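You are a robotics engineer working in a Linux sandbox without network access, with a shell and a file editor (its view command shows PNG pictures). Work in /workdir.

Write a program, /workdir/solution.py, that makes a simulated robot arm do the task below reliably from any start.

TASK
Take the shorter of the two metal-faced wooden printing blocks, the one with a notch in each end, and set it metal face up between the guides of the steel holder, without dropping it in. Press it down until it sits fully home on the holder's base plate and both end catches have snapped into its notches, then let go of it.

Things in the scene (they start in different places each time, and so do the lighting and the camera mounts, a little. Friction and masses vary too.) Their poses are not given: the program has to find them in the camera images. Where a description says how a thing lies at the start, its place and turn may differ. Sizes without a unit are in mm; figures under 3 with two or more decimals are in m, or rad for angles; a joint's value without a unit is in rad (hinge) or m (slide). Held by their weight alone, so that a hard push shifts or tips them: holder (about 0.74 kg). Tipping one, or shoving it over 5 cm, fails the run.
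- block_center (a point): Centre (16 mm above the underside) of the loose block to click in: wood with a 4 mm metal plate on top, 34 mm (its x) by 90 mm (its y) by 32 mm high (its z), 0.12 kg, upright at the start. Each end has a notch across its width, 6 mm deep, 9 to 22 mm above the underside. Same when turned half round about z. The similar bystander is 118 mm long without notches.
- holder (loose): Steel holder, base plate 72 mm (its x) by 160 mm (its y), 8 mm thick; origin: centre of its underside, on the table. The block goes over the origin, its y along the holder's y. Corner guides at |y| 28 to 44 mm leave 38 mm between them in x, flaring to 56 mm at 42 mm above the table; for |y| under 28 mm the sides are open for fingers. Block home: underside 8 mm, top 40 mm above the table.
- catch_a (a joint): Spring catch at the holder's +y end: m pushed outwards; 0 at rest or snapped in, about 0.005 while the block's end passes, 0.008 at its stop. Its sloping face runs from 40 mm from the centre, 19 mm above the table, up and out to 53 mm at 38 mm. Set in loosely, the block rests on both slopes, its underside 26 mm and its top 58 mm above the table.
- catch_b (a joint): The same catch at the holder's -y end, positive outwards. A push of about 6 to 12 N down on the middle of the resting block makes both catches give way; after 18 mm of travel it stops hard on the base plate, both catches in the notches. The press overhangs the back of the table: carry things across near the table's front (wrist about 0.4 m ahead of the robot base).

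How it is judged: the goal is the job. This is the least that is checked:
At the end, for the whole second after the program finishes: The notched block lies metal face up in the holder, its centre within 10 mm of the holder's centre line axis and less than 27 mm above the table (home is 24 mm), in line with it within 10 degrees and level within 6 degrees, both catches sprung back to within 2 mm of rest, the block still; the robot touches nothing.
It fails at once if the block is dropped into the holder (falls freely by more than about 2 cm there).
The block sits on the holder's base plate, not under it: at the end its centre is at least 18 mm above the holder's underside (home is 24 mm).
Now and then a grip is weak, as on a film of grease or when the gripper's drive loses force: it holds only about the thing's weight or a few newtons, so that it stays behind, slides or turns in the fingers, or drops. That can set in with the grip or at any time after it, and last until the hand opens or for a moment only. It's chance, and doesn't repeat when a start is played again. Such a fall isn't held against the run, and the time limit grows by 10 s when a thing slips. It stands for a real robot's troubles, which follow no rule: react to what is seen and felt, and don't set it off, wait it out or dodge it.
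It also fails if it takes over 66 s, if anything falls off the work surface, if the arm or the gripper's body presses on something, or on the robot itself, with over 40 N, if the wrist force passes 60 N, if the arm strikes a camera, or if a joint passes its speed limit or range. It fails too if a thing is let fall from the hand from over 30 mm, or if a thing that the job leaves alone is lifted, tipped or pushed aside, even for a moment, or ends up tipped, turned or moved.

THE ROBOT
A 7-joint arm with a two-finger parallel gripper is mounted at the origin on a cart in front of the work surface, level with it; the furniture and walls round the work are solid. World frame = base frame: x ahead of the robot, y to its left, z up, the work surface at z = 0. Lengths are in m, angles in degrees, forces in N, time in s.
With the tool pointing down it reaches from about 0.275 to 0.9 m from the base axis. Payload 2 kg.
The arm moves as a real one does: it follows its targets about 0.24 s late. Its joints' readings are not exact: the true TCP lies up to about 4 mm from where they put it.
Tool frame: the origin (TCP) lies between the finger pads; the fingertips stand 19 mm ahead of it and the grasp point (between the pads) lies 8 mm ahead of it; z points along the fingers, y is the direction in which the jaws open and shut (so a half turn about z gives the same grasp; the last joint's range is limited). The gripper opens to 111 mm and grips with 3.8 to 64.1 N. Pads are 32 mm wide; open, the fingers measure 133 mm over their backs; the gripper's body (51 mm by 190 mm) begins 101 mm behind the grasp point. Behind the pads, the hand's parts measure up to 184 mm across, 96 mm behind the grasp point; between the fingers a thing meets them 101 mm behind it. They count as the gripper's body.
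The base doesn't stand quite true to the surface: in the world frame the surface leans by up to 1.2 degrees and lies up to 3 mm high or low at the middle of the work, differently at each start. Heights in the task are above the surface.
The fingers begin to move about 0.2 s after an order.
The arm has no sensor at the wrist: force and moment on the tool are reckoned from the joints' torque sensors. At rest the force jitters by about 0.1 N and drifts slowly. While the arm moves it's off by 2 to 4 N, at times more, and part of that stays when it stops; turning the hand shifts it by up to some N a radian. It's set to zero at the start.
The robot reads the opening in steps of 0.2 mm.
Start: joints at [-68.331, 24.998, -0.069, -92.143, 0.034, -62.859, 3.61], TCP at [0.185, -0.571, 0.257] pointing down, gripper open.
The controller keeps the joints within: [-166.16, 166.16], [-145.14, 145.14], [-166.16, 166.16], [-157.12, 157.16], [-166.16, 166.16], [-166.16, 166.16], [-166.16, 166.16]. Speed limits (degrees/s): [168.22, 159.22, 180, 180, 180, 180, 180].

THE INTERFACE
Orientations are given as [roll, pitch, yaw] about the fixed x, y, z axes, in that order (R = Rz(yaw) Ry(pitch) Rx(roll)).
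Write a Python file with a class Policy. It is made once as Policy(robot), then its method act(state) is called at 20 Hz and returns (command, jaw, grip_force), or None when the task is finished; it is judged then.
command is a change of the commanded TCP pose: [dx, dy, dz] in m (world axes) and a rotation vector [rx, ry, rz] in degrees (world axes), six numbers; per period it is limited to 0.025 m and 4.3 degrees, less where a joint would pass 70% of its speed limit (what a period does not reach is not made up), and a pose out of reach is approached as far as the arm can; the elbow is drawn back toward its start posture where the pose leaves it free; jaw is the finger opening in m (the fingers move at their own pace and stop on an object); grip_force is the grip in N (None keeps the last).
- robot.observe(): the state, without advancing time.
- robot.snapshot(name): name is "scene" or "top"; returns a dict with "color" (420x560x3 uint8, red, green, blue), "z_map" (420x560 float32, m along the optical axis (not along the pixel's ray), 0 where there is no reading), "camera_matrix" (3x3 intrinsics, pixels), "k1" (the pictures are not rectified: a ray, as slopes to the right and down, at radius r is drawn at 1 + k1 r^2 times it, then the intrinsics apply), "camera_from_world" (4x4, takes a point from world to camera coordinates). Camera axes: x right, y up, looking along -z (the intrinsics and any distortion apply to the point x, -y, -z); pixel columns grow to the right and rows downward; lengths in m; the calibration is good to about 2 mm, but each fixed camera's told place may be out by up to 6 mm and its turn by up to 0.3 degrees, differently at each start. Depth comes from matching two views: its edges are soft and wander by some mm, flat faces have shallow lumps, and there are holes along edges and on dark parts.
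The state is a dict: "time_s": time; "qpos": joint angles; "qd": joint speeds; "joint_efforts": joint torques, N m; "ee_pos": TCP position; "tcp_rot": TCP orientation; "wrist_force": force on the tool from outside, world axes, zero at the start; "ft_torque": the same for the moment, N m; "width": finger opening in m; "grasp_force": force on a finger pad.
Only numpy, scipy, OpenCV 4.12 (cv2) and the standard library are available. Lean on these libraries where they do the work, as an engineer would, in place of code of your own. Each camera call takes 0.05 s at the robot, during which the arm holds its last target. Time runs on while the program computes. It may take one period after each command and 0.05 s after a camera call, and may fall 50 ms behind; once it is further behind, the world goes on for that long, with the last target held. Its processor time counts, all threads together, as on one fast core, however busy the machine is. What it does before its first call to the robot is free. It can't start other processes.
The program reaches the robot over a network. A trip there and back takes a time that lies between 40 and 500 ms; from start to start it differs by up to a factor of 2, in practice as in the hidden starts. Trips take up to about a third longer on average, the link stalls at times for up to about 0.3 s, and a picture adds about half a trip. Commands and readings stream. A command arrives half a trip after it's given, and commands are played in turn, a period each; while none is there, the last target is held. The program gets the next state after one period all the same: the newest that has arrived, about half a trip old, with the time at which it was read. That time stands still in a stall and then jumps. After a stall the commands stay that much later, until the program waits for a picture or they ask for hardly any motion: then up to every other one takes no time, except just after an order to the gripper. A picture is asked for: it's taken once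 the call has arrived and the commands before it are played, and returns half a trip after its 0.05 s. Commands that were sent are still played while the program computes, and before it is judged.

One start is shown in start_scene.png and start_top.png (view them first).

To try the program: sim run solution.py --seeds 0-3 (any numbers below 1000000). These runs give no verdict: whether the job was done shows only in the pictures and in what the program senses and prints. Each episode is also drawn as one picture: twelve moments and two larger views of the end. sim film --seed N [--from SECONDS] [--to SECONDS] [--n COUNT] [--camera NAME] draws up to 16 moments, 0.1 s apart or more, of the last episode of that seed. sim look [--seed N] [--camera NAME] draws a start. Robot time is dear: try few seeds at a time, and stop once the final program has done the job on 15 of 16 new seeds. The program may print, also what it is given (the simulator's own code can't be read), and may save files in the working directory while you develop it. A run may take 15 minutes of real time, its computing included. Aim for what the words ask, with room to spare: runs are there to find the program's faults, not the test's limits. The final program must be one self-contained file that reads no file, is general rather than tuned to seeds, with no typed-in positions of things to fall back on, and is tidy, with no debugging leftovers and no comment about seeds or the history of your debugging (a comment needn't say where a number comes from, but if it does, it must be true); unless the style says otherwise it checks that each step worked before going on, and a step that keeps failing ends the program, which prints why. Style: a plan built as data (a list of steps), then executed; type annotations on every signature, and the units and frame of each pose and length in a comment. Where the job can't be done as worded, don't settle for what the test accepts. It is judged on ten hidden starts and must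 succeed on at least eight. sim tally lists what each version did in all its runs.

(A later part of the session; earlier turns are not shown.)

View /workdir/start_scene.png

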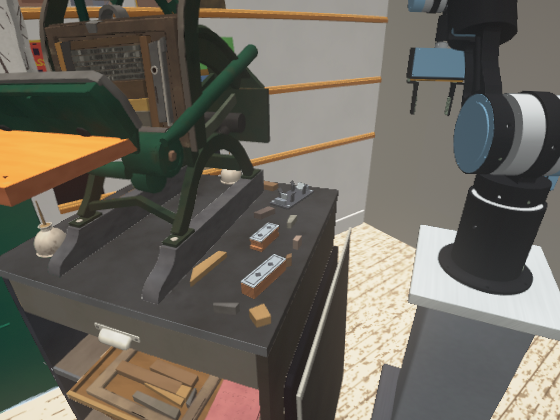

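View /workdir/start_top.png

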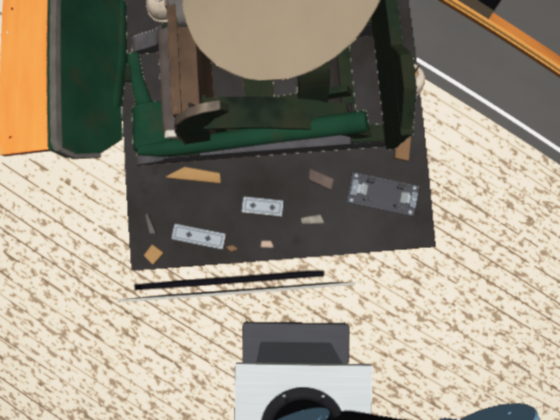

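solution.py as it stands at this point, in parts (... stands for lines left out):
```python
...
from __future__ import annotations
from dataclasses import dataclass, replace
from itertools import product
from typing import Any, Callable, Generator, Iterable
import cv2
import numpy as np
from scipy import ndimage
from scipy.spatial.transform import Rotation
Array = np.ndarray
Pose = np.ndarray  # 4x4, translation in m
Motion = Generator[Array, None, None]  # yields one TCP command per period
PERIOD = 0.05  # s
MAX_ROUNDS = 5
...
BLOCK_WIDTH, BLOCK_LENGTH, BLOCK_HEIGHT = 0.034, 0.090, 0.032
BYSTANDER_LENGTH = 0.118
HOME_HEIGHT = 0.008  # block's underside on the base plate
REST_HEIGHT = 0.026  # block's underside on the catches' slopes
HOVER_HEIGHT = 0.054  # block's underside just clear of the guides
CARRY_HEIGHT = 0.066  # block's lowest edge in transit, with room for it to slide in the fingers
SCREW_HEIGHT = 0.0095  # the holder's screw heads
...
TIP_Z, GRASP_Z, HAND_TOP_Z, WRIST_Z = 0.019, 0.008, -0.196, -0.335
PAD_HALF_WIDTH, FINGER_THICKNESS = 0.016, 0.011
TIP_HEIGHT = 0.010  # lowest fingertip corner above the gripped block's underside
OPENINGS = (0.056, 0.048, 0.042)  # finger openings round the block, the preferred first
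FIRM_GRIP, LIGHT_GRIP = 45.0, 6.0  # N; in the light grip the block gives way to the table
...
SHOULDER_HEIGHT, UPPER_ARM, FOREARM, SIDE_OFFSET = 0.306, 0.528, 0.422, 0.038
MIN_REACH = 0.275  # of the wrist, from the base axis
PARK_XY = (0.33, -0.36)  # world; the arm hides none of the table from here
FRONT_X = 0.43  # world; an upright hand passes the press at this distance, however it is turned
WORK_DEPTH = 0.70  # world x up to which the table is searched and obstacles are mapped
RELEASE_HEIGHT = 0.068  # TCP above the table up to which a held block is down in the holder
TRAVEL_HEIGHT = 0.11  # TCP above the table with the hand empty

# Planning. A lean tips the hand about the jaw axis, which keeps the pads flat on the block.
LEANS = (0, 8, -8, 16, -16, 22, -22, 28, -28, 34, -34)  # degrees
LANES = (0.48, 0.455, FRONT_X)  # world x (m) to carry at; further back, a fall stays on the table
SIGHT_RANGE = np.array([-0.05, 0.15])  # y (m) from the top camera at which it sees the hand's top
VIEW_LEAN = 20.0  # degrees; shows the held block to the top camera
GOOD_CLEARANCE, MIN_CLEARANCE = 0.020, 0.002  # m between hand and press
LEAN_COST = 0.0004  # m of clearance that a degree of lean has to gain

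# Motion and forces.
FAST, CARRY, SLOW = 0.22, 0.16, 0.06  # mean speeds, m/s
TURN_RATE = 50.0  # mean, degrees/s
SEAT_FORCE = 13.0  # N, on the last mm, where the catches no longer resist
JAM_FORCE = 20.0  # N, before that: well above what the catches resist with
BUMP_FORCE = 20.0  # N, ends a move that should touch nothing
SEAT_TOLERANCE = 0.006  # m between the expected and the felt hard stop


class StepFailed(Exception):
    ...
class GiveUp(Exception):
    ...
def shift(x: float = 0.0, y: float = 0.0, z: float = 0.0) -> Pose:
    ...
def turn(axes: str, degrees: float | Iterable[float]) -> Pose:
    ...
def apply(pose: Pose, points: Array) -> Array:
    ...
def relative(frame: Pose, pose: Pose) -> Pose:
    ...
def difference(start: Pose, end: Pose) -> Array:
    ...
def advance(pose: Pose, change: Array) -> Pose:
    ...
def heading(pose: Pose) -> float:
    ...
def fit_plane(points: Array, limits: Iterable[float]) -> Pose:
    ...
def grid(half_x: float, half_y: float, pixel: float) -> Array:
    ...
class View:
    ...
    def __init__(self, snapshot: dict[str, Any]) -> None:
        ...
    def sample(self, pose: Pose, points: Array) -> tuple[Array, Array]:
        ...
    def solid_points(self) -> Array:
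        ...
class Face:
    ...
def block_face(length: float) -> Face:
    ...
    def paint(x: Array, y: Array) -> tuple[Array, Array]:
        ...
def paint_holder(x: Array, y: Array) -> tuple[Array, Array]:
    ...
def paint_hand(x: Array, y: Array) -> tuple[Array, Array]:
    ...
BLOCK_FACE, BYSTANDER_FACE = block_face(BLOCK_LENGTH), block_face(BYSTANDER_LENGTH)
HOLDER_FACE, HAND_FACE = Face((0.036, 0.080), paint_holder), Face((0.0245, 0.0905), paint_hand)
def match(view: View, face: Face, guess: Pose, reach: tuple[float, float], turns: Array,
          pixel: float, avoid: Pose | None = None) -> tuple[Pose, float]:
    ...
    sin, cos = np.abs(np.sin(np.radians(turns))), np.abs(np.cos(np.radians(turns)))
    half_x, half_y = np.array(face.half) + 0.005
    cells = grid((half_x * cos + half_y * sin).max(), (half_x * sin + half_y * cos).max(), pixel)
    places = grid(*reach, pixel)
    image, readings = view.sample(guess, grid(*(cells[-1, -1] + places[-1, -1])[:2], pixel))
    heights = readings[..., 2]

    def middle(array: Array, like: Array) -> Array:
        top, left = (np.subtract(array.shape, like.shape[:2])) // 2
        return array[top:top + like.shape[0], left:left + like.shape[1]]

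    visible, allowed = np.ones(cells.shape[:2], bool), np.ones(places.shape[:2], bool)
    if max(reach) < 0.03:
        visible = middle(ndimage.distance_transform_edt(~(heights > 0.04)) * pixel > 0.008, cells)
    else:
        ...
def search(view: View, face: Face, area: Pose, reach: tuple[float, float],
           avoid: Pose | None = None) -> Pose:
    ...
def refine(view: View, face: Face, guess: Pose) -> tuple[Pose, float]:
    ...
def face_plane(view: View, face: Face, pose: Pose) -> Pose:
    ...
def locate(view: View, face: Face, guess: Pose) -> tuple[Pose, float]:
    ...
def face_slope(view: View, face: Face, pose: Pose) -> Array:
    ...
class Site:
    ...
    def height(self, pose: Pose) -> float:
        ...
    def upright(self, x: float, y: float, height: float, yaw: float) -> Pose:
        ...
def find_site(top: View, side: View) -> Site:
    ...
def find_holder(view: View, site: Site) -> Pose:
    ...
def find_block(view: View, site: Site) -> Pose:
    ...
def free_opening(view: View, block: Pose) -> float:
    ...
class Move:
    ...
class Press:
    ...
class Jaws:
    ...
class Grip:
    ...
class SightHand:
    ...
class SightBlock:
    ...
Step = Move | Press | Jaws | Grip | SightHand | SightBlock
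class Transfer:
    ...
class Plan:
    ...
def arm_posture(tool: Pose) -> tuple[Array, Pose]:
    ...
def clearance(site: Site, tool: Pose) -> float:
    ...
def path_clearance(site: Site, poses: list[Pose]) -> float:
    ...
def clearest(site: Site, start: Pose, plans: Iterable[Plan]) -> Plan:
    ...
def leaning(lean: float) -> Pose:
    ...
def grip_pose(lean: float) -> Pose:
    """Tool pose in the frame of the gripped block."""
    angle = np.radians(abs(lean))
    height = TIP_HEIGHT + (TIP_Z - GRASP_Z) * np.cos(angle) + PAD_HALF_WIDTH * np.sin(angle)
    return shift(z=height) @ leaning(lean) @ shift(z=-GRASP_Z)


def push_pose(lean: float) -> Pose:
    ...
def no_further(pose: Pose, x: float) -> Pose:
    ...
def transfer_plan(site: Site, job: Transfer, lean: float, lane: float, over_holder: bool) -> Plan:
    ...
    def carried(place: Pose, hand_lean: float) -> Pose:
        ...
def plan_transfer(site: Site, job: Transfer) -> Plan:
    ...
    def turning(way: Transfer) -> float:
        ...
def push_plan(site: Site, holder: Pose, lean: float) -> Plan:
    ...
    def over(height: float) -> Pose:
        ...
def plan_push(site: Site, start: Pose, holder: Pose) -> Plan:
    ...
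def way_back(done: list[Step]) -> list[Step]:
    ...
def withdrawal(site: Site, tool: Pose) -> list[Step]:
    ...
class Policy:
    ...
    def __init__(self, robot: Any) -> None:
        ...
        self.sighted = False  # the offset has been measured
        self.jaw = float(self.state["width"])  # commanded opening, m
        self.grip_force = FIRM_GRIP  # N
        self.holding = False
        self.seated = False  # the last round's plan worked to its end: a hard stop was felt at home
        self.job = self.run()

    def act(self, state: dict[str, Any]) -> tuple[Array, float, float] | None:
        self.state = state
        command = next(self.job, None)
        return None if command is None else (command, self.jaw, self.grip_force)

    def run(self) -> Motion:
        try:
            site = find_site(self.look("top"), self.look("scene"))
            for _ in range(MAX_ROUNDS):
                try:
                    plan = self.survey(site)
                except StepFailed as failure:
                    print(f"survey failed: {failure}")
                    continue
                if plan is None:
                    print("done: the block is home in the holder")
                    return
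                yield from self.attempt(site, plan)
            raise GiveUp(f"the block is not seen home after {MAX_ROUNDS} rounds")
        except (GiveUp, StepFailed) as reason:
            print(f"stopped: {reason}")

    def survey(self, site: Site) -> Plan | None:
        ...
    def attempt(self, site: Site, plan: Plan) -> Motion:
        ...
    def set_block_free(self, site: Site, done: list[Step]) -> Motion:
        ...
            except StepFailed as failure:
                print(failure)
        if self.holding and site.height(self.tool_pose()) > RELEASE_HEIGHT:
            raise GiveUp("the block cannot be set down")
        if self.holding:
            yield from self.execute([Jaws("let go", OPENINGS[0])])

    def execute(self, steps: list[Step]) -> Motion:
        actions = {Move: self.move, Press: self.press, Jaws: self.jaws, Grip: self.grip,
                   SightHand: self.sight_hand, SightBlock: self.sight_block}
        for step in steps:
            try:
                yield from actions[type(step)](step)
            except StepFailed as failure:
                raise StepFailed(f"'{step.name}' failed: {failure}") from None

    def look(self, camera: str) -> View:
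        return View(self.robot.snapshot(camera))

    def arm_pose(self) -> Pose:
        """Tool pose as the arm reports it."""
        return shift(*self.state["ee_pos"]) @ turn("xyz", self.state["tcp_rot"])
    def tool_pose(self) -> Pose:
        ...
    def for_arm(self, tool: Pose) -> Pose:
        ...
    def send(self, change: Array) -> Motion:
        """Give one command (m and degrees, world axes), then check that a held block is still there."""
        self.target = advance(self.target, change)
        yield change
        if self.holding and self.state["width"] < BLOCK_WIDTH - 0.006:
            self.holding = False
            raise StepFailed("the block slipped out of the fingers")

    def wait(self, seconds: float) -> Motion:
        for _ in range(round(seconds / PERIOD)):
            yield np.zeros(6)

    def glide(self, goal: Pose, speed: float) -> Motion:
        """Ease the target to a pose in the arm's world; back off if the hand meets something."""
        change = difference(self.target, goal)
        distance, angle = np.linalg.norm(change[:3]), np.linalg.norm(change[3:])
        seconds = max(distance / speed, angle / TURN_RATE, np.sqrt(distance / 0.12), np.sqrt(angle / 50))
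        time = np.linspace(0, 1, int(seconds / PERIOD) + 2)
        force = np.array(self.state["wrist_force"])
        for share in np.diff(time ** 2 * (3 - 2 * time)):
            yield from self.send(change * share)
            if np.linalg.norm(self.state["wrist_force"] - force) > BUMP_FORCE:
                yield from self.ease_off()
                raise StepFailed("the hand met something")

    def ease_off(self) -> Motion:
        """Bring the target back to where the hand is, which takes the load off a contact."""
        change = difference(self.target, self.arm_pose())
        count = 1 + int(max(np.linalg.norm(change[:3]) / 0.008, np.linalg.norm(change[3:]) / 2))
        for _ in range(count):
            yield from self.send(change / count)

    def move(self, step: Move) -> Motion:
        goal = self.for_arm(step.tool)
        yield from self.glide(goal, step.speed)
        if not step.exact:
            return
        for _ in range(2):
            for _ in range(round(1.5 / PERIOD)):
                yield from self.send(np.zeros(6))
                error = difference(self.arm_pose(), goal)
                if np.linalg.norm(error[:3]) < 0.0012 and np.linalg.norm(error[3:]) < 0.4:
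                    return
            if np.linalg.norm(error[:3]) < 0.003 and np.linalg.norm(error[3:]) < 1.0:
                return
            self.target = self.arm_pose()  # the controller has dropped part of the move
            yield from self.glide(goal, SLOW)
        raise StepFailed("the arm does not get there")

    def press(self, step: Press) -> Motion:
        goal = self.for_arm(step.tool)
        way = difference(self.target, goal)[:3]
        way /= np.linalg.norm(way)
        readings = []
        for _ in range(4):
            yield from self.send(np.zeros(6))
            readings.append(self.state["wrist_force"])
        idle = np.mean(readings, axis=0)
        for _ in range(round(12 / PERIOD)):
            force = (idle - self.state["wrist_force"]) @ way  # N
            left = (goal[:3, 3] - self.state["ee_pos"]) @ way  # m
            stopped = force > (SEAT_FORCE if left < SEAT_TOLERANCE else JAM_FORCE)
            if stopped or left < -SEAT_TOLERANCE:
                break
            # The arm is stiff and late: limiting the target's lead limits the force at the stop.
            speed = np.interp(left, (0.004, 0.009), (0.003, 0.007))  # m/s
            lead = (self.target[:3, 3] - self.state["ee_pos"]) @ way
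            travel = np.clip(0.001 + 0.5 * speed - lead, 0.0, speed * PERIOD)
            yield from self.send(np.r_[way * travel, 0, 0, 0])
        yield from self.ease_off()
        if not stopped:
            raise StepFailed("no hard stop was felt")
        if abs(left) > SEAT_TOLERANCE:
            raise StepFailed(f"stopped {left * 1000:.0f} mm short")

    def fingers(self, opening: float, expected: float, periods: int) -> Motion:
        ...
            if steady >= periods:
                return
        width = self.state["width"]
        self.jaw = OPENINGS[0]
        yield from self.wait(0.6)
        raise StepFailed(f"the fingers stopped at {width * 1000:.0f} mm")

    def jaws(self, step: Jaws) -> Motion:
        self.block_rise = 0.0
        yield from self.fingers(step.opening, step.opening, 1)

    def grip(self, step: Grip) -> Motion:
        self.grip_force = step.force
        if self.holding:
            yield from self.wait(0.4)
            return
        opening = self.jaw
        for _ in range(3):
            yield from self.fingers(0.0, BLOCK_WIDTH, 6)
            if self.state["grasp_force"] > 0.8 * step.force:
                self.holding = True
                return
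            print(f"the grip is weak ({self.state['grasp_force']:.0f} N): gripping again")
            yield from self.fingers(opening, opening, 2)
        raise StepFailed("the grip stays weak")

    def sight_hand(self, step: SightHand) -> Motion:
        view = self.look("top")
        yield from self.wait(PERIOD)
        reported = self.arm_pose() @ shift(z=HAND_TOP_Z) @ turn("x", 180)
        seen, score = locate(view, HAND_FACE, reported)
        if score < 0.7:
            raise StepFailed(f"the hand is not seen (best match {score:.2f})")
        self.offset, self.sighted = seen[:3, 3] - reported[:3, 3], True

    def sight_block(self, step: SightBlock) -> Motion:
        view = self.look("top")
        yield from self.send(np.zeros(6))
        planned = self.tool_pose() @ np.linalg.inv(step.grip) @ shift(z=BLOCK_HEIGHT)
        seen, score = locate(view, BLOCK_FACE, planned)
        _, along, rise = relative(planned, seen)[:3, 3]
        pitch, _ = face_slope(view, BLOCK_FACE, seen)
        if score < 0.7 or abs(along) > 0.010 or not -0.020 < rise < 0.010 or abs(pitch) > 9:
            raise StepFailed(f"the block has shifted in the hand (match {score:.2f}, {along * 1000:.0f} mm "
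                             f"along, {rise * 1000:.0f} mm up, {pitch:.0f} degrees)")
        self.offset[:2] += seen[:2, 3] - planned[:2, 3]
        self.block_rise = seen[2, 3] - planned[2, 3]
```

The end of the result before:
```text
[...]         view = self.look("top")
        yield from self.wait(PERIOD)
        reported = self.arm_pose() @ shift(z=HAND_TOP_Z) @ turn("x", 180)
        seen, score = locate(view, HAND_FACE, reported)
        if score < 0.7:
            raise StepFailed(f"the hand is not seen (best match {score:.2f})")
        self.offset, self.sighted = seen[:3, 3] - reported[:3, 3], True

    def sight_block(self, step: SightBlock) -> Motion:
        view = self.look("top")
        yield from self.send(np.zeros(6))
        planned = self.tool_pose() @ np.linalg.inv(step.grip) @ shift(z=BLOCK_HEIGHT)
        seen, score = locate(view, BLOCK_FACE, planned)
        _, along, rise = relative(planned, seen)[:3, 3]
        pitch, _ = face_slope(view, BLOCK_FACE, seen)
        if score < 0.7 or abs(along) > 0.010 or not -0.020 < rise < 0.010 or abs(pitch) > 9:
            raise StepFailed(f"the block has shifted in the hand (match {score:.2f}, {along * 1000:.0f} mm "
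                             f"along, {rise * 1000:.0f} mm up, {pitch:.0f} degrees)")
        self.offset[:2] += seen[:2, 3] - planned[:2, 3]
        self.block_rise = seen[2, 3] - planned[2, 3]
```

```bash
cd /workdir; python3 - <<'E'
s=open('solution.py').read()
def rep(a,b):
    global s
    assert s.count(a)==1,a
    s=s.replace(a,b)
rep("# world x (m) to carry at; further back, a fall stays on the table","# world x (m) to carry at; the first is furthest from the table's edge")
for sig,doc in [
 ("def act(self, state: dict[str, Any]) -> tuple[Array, float, float] | None:","The next TCP change (m and degrees, world axes), opening (m) and grip force (N)."),
 ("def run(self) -> Motion:","Survey and act in rounds, until the block is seen home or nothing more can be done."),
 ("def execute(self, steps: list[Step]) -> Motion:","Carry out steps in order; the first that does not work raises StepFailed."),
 ("def move(self, step: Move) -> Motion:","Glide to the step's pose and, if it is to be exact, check that the arm arrives."),
 ("def press(self, step: Press) -> Motion:","Creep towards the step's pose until a hard stop is felt, and check where that is."),
 ("def jaws(self, step: Jaws) -> Motion:","Open or shut the hand, and check that the fingers get there."),
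 ("def grip(self, step: Grip) -> Motion:","Close on the block, checking its width and the pad force; or change the force if held."),
 ("def sight_hand(self, step: SightHand) -> Motion:","Set the offset between camera and arm from the white top of the gripper's body."),
 ("def sight_block(self, step: SightBlock) -> Motion:","Check how the block lies in the hand, and correct the offset so that it goes in centred."),
 ("def wait(self, seconds: float) -> Motion:","Hold the target."),
 ("def look(self, camera: str) -> View:","Take a picture."),
]: rep(sig+"\n",sig+'\n        """'+doc+'"""\n')
rep("    def middle(array: Array, like: Array) -> Array:\n",'    def middle(array: Array, like: Array) -> Array:\n        """The middle of an image, as many rows and columns as another has."""\n')
rep('''    """Tool pose in the frame of the gripped block."""''','''    """Tool pose in the frame of the gripped block, at a lean in degrees."""''')
rep('''Ease the target to a pose in the arm's world; back''','''Ease the target to a pose in the arm's world at a mean speed (m/s); back''')
rep("back off if the hand meets something","back off from a bump")
rep('''        seconds = max(distance / speed, angle / TURN_RATE, np.sqrt(distance / 0.12), np.sqrt(angle / 50))
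''','''        seconds = max(distance / speed, np.sqrt(6 * distance / ACCELERATION),
                      angle / TURN_RATE, np.sqrt(6 * angle / TURN_ACCELERATION))
''')
rep("SEAT_FORCE = 13.0","ACCELERATION, TURN_ACCELERATION = 0.72, 300.0  # peak, m/s^2 and degrees/s^2\nSEAT_FORCE = 13.0")
open('solution.py','w').write(s)
E
awk 'length>110' solution.py; python3 -m pyflakes solution.py 2>&1 | head; sim run solution.py --seeds 200-207 | grep -v drawn
```

```text
seed 200: ran (31.54 s, 2.06 s of it while the program computed)
  peaks (forces smoothed over 0.04 s; joint_speed as a share of its limit): {'wrist_N': 22.83, 'joint_speed': 0.27}
  printed:
    done: the block is home in the holder
seed 201: ran (33.15 s, 2.31 s of it while the program computed)
  peaks (forces smoothed over 0.04 s; joint_speed as a share of its limit): {'wrist_N': 24.44, 'joint_speed': 0.25}
  printed:
    done: the block is home in the holder
seed 202: ran (34.09 s, 2.19 s of it while the program computed)
  peaks (forces smoothed over 0.04 s; joint_speed as a share of its limit): {'wrist_N': 24.45, 'joint_speed': 0.24}
  printed:
    done: the block is home in the holder
seed 203: ran (32.28 s, 2.44 s of it while the program computed)
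  peaks (forces smoothed over 0.04 s; joint_speed as a share of its limit): {'wrist_N': 20.32, 'joint_speed': 0.26}
  printed:
    done: the block is home in the holder
seed 204: ran (32.73 s, 2.33 s of it while the program computed)
  peaks (forces smoothed over 0.04 s; joint_speed as a share of its limit): {'wrist_N': 19.47, 'joint_speed': 0.34}
  printed:
    done: the block is home in the holder
seed 205: ran (36.54 s, 3.47 s of it while the program computed)
  peaks (forces smoothed over 0.04 s; joint_speed as a share of its limit): {'wrist_N': 17.26, 'joint_speed': 0.48}
  printed:
    done: the block is home in the holder
seed 206: ran (33.46 s, 2.36 s of it while the program computed)
  peaks (forces smoothed over 0.04 s; joint_speed as a share of its limit): {'wrist_N': 26.76, 'joint_speed': 0.27}
  printed:
    done: the block is home in the holder
seed 207: ran (32.39 s, 2.08 s of it while the program computed)
  peaks (forces smoothed over 0.04 s; joint_speed as a share of its limit): {'wrist_N': 20.86, 'joint_speed': 0.23}
  printed:
    done: the block is home in the holder
8 run
```

```bash
cd /workdir; sim run solution.py --seeds 208-215 | grep -v drawn
python3 - <<'E'
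import cv2,glob,numpy as np
ims=[]
for s in range(200,216):
    f=sorted(glob.glob(f'pics/film_*_{s}.png'))[-1];im=cv2.imread(f)
    c=cv2.resize(im[800:960,140:480],None,fx=1.5,fy=1.5,interpolation=2);cv2.putText(c,str(s),(0,20),0,.7,(0,255,0),2);ims.append(c)
cv2.imwrite('a.png',np.vstack([np.hstack(ims[i:i+4]) for i in range(0,16,4)]))
E
```

View /workdir/a.png

```text
seed 208: ran (35.84 s, 2.17 s of it while the program computed)
  peaks (forces smoothed over 0.04 s; joint_speed as a share of its limit): {'wrist_N': 22.68, 'joint_speed': 0.28}
  printed:
    done: the block is home in the holder
seed 209: ran (36.68 s, 2.44 s of it while the program computed)
  peaks (forces smoothed over 0.04 s; joint_speed as a share of its limit): {'wrist_N': 19.4, 'joint_speed': 0.3}
  printed:
    done: the block is home in the holder
seed 210: ran (35.46 s, 2.85 s of it while the program computed)
  peaks (forces smoothed over 0.04 s; joint_speed as a share of its limit): {'wrist_N': 24.6, 'joint_speed': 0.26}
  printed:
    done: the block is home in the holder
seed 211: ran (31.97 s, 2.27 s of it while the program computed)
  peaks (forces smoothed over 0.04 s; joint_speed as a share of its limit): {'wrist_N': 20.16, 'joint_speed': 0.23}
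  printed:
    done: the block is home in the holder
seed 212: ran (37.9 s, 2.36 s of it while the program computed)
  peaks (forces smoothed over 0.04 s; joint_speed as a share of its limit): {'wrist_N': 18.12, 'joint_speed': 0.24}
  printed:
    done: the block is home in the holder
seed 213: ran (35.96 s, 3.13 s of it while the program computed)
  peaks (forces smoothed over 0.04 s; joint_speed as a share of its limit): {'wrist_N': 17.01, 'joint_speed': 0.49}
  printed:
    done: the block is home in the holder
seed 214: ran (31.21 s, 1.28 s of it while the program computed)
  peaks (forces smoothed over 0.04 s; joint_speed as a share of its limit): {'wrist_N': 29.67, 'joint_speed': 0.25}
  printed:
    stopped: 'rise' failed: the hand met something
seed 215: ran (32.47 s, 2.18 s of it while the program computed)
  peaks (forces smoothed over 0.04 s; joint_speed as a share of its limit): {'wrist_N': 20.34, 'joint_speed': 0.49}
  printed:
    done: the block is home in the holder
8 run
```

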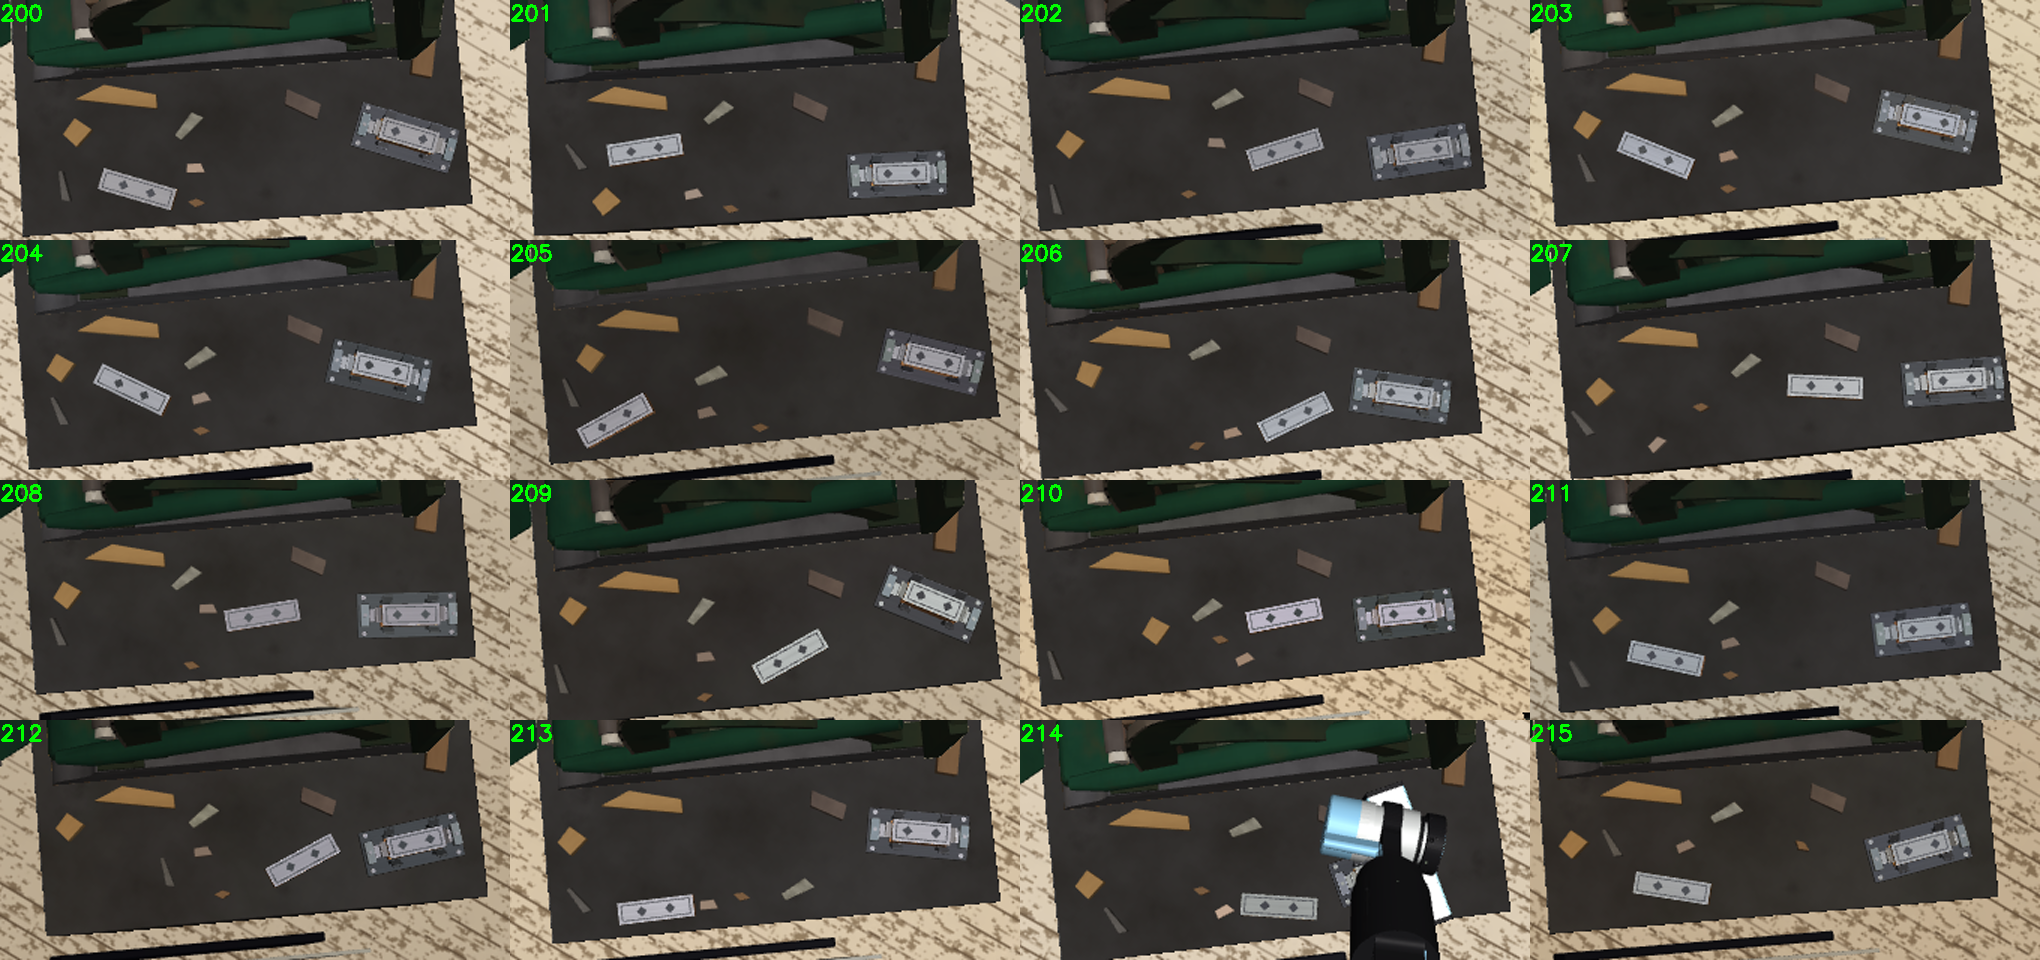

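```bash
cd /workdir; python3 - <<'E'
s=open('solution.py').read()
def rep(a,b):
    global s
    assert s.count(a)==1,a
    s=s.replace(a,b)
rep('''        force = np.array(self.state["wrist_force"])
        for share''','''        before = np.array(self.state["wrist_force"])  # N; may still hold the load of a press
        for share''')
rep('''            if np.linalg.norm(self.state["wrist_force"] - force) > BUMP_FORCE:
''','''            force = self.state["wrist_force"]
            if min(np.linalg.norm(force - before), np.linalg.norm(force)) > BUMP_FORCE:
''')
open('solution.py','w').write(s)
E
sim run solution.py --seeds 214,300-315 | grep -v -e drawn -e printed: | sed 's/(forces.*limit)//' 
python3 - <<'E'
import cv2,glob,numpy as np,os
ims=[]
for s in range(300,316):
    f=max(glob.glob(f'pics/film_*_{s}.png'),key=os.path.getmtime);im=cv2.imread(f)
    c=cv2.resize(im[800:960,140:480],None,fx=1.5,fy=1.5,interpolation=2);cv2.putText(c,str(s),(0,20),0,.7,(0,255,0),2);ims.append(c)
cv2.imwrite('a.png',np.vstack([np.hstack(ims[i:i+4]) for i in range(0,16,4)]))
E
```

View /workdir/a.png

```text
seed 214: ran (35.28 s, 2.2 s of it while the program computed)
  peaks : {'wrist_N': 29.33, 'joint_speed': 0.25}
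    done: the block is home in the holder
seed 300: ran (34.94 s, 2.18 s of it while the program computed)
  peaks : {'wrist_N': 25.31, 'joint_speed': 0.32}
    done: the block is home in the holder
seed 301: ran (33.16 s, 2.47 s of it while the program computed)
  peaks : {'wrist_N': 26.36, 'joint_speed': 0.36}
    done: the block is home in the holder
seed 302: ran (34.52 s, 2.57 s of it while the program computed)
  peaks : {'wrist_N': 17.32, 'joint_speed': 0.33}
    done: the block is home in the holder
seed 303: ran (32.22 s, 1.93 s of it while the program computed)
  peaks : {'wrist_N': 25.13, 'joint_speed': 0.26}
    done: the block is home in the holder
seed 304: ran (31.25 s, 2.17 s of it while the program computed)
  peaks : {'wrist_N': 20.27, 'joint_speed': 0.34}
    done: the block is home in the holder
seed 305: ran (51.28 s, 3.16 s of it while the program computed)
  peaks : {'wrist_N': 19.74, 'joint_speed': 0.5}
    'press the block home' failed: no hard stop was felt
    done: the block is home in the holder
seed 306: ran (37.93 s, 3.08 s of it while the program computed)
  peaks : {'wrist_N': 19.61, 'joint_speed': 0.36}
    done: the block is home in the holder
seed 307: ran (34.58 s, 2.18 s of it while the program computed)
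  peaks : {'wrist_N': 21.21, 'joint_speed': 0.3}
    done: the block is home in the holder
seed 308: ran (34.91 s, 2.53 s of it while the program computed)
  peaks : {'wrist_N': 16.56, 'joint_speed': 0.42}
    done: the block is home in the holder
seed 309: ran (33.27 s, 2.18 s of it while the program computed)
  peaks : {'wrist_N': 22.69, 'joint_speed': 0.4}
    done: the block is home in the holder
seed 310: ran (33.92 s, 2.26 s of it while the program computed)
  peaks : {'wrist_N': 22.87, 'joint_speed': 0.35}
    done: the block is home in the holder
seed 311: ran (31.85 s, 2.12 s of it while the program computed)
  peaks : {'wrist_N': 26.6, 'joint_speed': 0.24}
    done: the block is home in the holder
seed 312: ran (35.88 s, 2.28 s of it while the program computed)
  peaks : {'wrist_N': 18.76, 'joint_speed': 0.26}
    done: the block is home in the holder
seed 313: ran (52.88 s, 3.79 s of it while the program computed)
  peaks : {'wrist_N': 19.36, 'joint_speed': 0.37}
    'carry across' failed: the block slipped out of the fingers
    done: the block is home in the holder
seed 314: ran (32.45 s, 2.12 s of it while the program computed)
  peaks : {'wrist_N': 22.15, 'joint_speed': 0.27}
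    done: the block is home in the holder
seed 315: ran (34.13 s, 2.15 s of it while the program computed)
  peaks : {'wrist_N': 21.43, 'joint_speed': 0.23}
    done: the block is home in the holder
17 run
```

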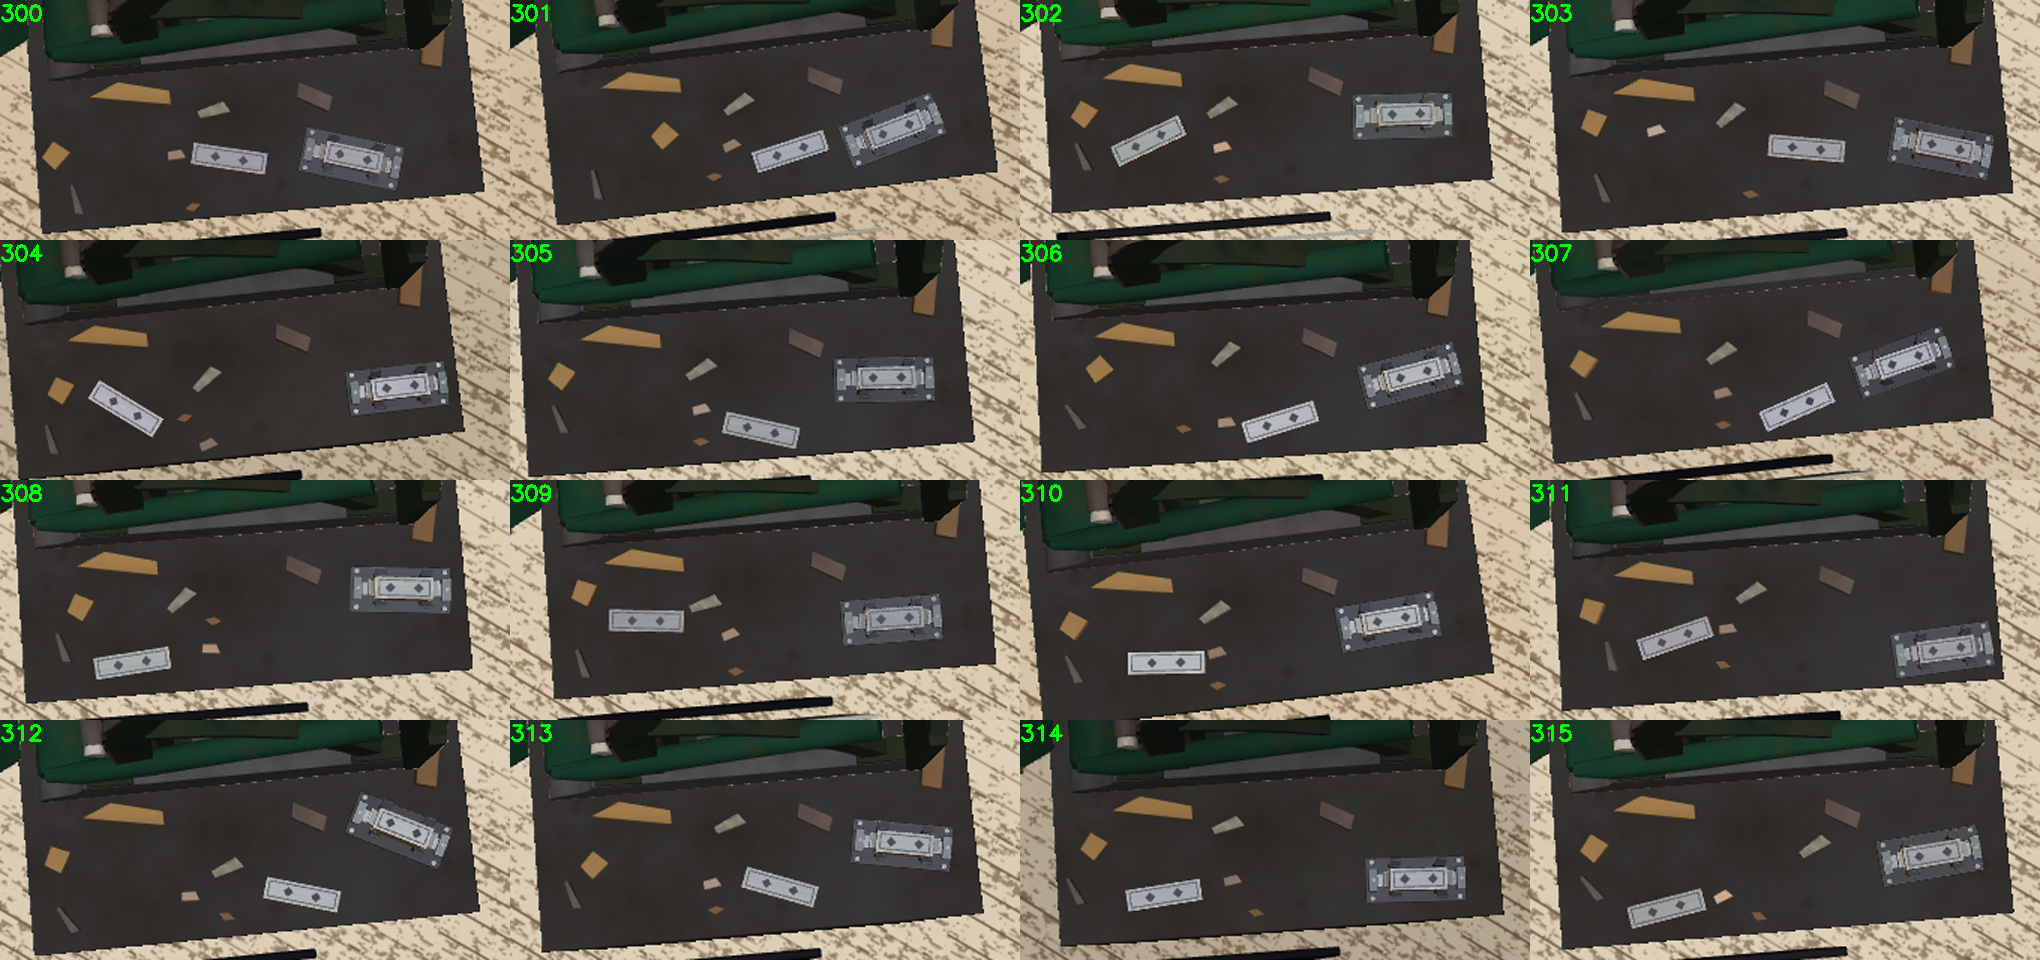

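```bash
cd /workdir; sim film --seed 313 --from 10.5 --to 16 --n 12; sim tally | tail -25
cat > chk.py <<'E'
import pickle,glob,numpy as np,cv2,solution as S
rows=[]
for f in sorted(glob.glob('data/r*.pkl')):
    log,sn=pickle.load(open(f,'rb'));a,b=S.View(sn[0][2]),S.View(sn[-1][2]);site=S.find_site(a,S.View(sn[1][2]))
    try:S.find_block(b,site)
    except S.StepFailed:continue
    out=[];im=[]
    for v in(a,b):
        h=S.find_holder(v,site)
        if h[1,1]<0:h=h@S.turn('z',180)
        im.append(v.sample(h@S.shift(z=.036),S.grid(.02,.085,.00025))[0])
    by=[S.refine(v,S.BYSTANDER_FACE,site.bystander)[0] for v in(a,b)]
    for sl in(slice(340+4*52,340+4*70),slice(340-4*70,340-4*52)):
        p=[np.gradient(i[50:110].T.mean(0)) if 0 else i[:,56:104].mean(1) for i in im]
        out.append(max(range(-24,25),key=lambda k:np.corrcoef(p[0][sl],np.roll(p[1],-k)[sl])[0,1])/4)
    print(f,'catch shift mm',out,'bystander mm %.1f'%(1e3*np.linalg.norm((by[0]-by[1])[:2,3])))
    rows.append(np.hstack(im+[np.zeros((681,12))]))
cv2.imwrite('b.png',np.hstack(rows[:6]).clip(0,255).astype(np.uint8))
E
python3 chk.py; ls -t pics | head -1
```

View /workdir/b.png

```text
picture: /workdir/pics/part_1_313.png
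versions 1-4: 30 runs
version 5, dev.py: 4 runs, on seeds 3,6,8,13; peak wrist force 26 N, highest fall 0 mm, largest shift of a thing to be left alone 0 mm
version 6, dev.py: 8 runs, on seeds 100-107; peak wrist force 28 N, highest fall 0 mm, largest shift of a thing to be left alone 0 mm
version 7, inj_carry.py: 2 runs, on seeds 101,105; peak wrist force 6 N, highest fall 21 mm, largest shift of a thing to be left alone 18 mm
version 8, inj_show.py: 2 runs, on seeds 104,106; peak wrist force 2 N, highest fall 15 mm, largest shift of a thing to be left alone 0 mm
version 9, inj_back.py: 1 runs, on seeds 105; peak wrist force 20 N, highest fall 0 mm, largest shift of a thing to be left alone 0 mm
version 10, inj_lift.py: 1 runs, on seeds 102; peak wrist force 24 N, highest fall 0 mm, largest shift of a thing to be left alone 0 mm
version 11, inj_lean.py: 3 runs, on seeds 16,100,107; peak wrist force 20 N, highest fall 0 mm, largest shift of a thing to be left alone 0 mm
version 12, inj_show.py: 2 runs, on seeds 104,106; peak wrist force 2 N, highest fall 47 mm, largest shift of a thing to be left alone 0 mm
version 13, inj_show.py: 3 runs, on seeds 3,104,106; peak wrist force 24 N, highest fall 46 mm, largest shift of a thing to be left alone 0 mm
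version 14, inj_carry.py: 1 runs, on seeds 103; peak wrist force 2 N, highest fall 12 mm, largest shift of a thing to be left alone 0 mm
version 15, solution.py: 16 runs, on seeds 200-215; peak wrist force 30 N, highest fall 0 mm, largest shift of a thing to be left alone 0 mm
version 16, solution.py as it stands: 17 runs, on seeds 214,300-315; peak wrist force 29 N, highest fall 30 mm, largest shift of a thing to be left alone 0 mm
data/r86818187.pkl catch shift mm [-0.25, 0.0] bystander mm 0.0
data/r88186575.pkl catch shift mm [0.0, 0.0] bystander mm 0.0
data/r88186581.pkl catch shift mm [0.75, 0.75] bystander mm 0.0
data/r88187219.pkl catch shift mm [0.25, 0.0] bystander mm 0.0
data/r88187585.pkl catch shift mm [0.5, 0.25] bystander mm 0.0
data/r89308849.pkl catch shift mm [0.0, -0.5] bystander mm 0.0
data/r89309407.pkl catch shift mm [0.0, 0.5] bystander mm 0.0
data/r89310144.pkl catch shift mm [0.0, -0.25] bystander mm 0.0
data/r89314220.pkl catch shift mm [0.25, 0.0] bystander mm 0.0
data/r89688896.pkl catch shift mm [0.25, 0.0] bystander mm 0.0
data/r89724033.pkl catch shift mm [1.75, 0.0] bystander mm 0.0
data/r89735386.pkl catch shift mm [0.25, 0.25] bystander mm 0.0
data/r89749063.pkl catch shift mm [0.0, 0.0] bystander mm 0.0
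data/r91602342.pkl catch shift mm [0.75, 0.5] bystander mm 0.0
data/r92273873.pkl catch shift mm [0.25, -0.25] bystander mm 0.0
data/r96276063.pkl catch shift mm [0.25, 0.0] bystander mm 0.0
data/r96276070.pkl catch shift mm [0.0, 0.0] bystander mm 0.0
data/r96278500.pkl catch shift mm [-0.25, -0.25] bystander mm 0.0
data/r97802650.pkl catch shift mm [0.25, 0.25] bystander mm 0.0
data/r97802731.pkl catch shift mm [0.5, 0.25] bystander mm 0.0
data/r97804020.pkl catch shift mm [0.0, 0.0] bystander mm 0.0
part_1_313.png
```

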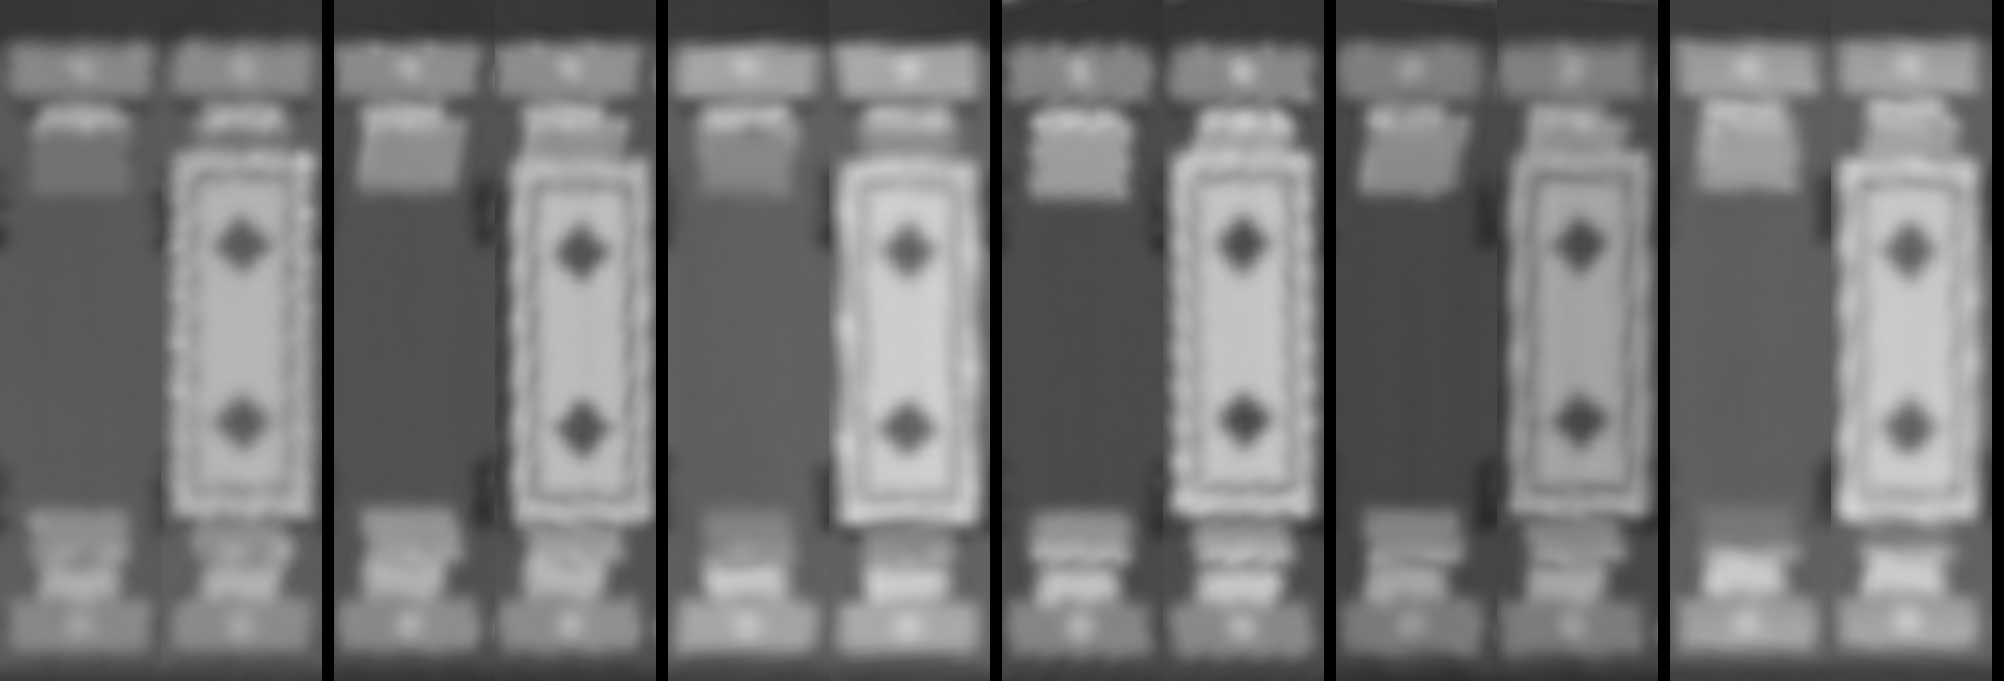

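View /workdir/pics/part_1_313.png

```bash
cd /workdir; mkdir -p devtools; mv probe*.py viz*.py v[0-9].py k*.py av.py off.py prof.py dbg.py dev.py inj_*.py lg.py pt.py sh.py sc.py mc.py hs.py chk.py p.out a.png b.png data devtools/; rm -rf __pycache__; ls; grep -n -i -E "seed|open\(|debug" solution.py; wc -l solution.py
```

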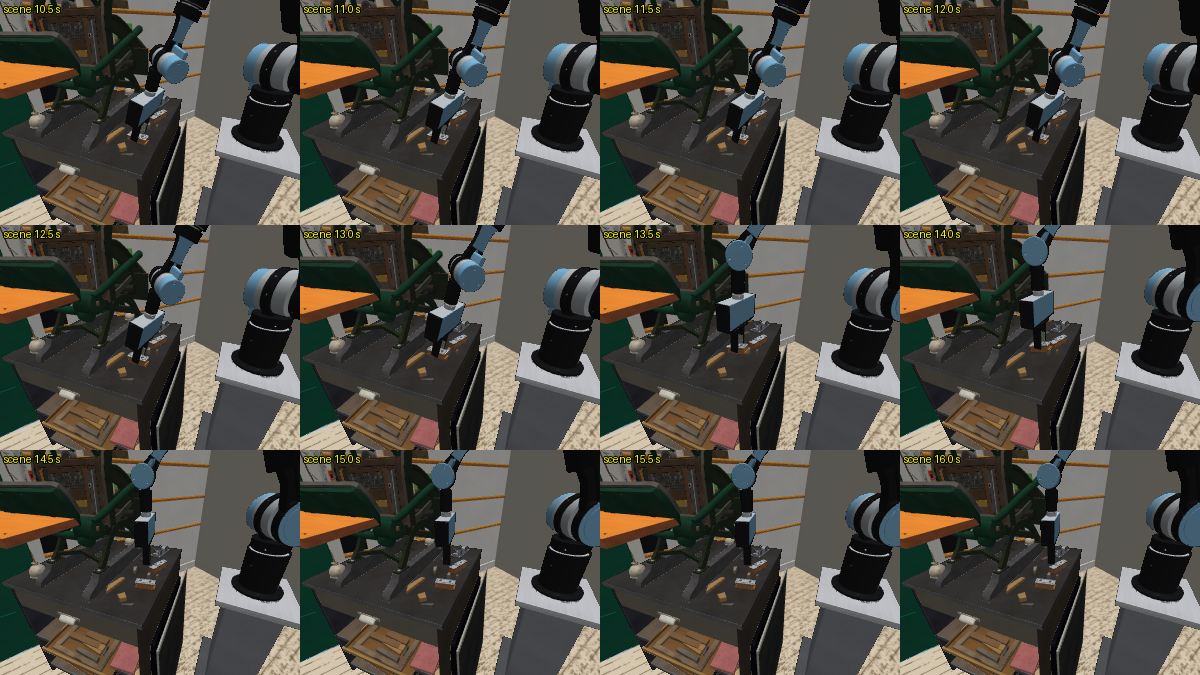

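```text
devtools
pics
solution.py
start_scene.png
start_top.png
883 solution.py
```

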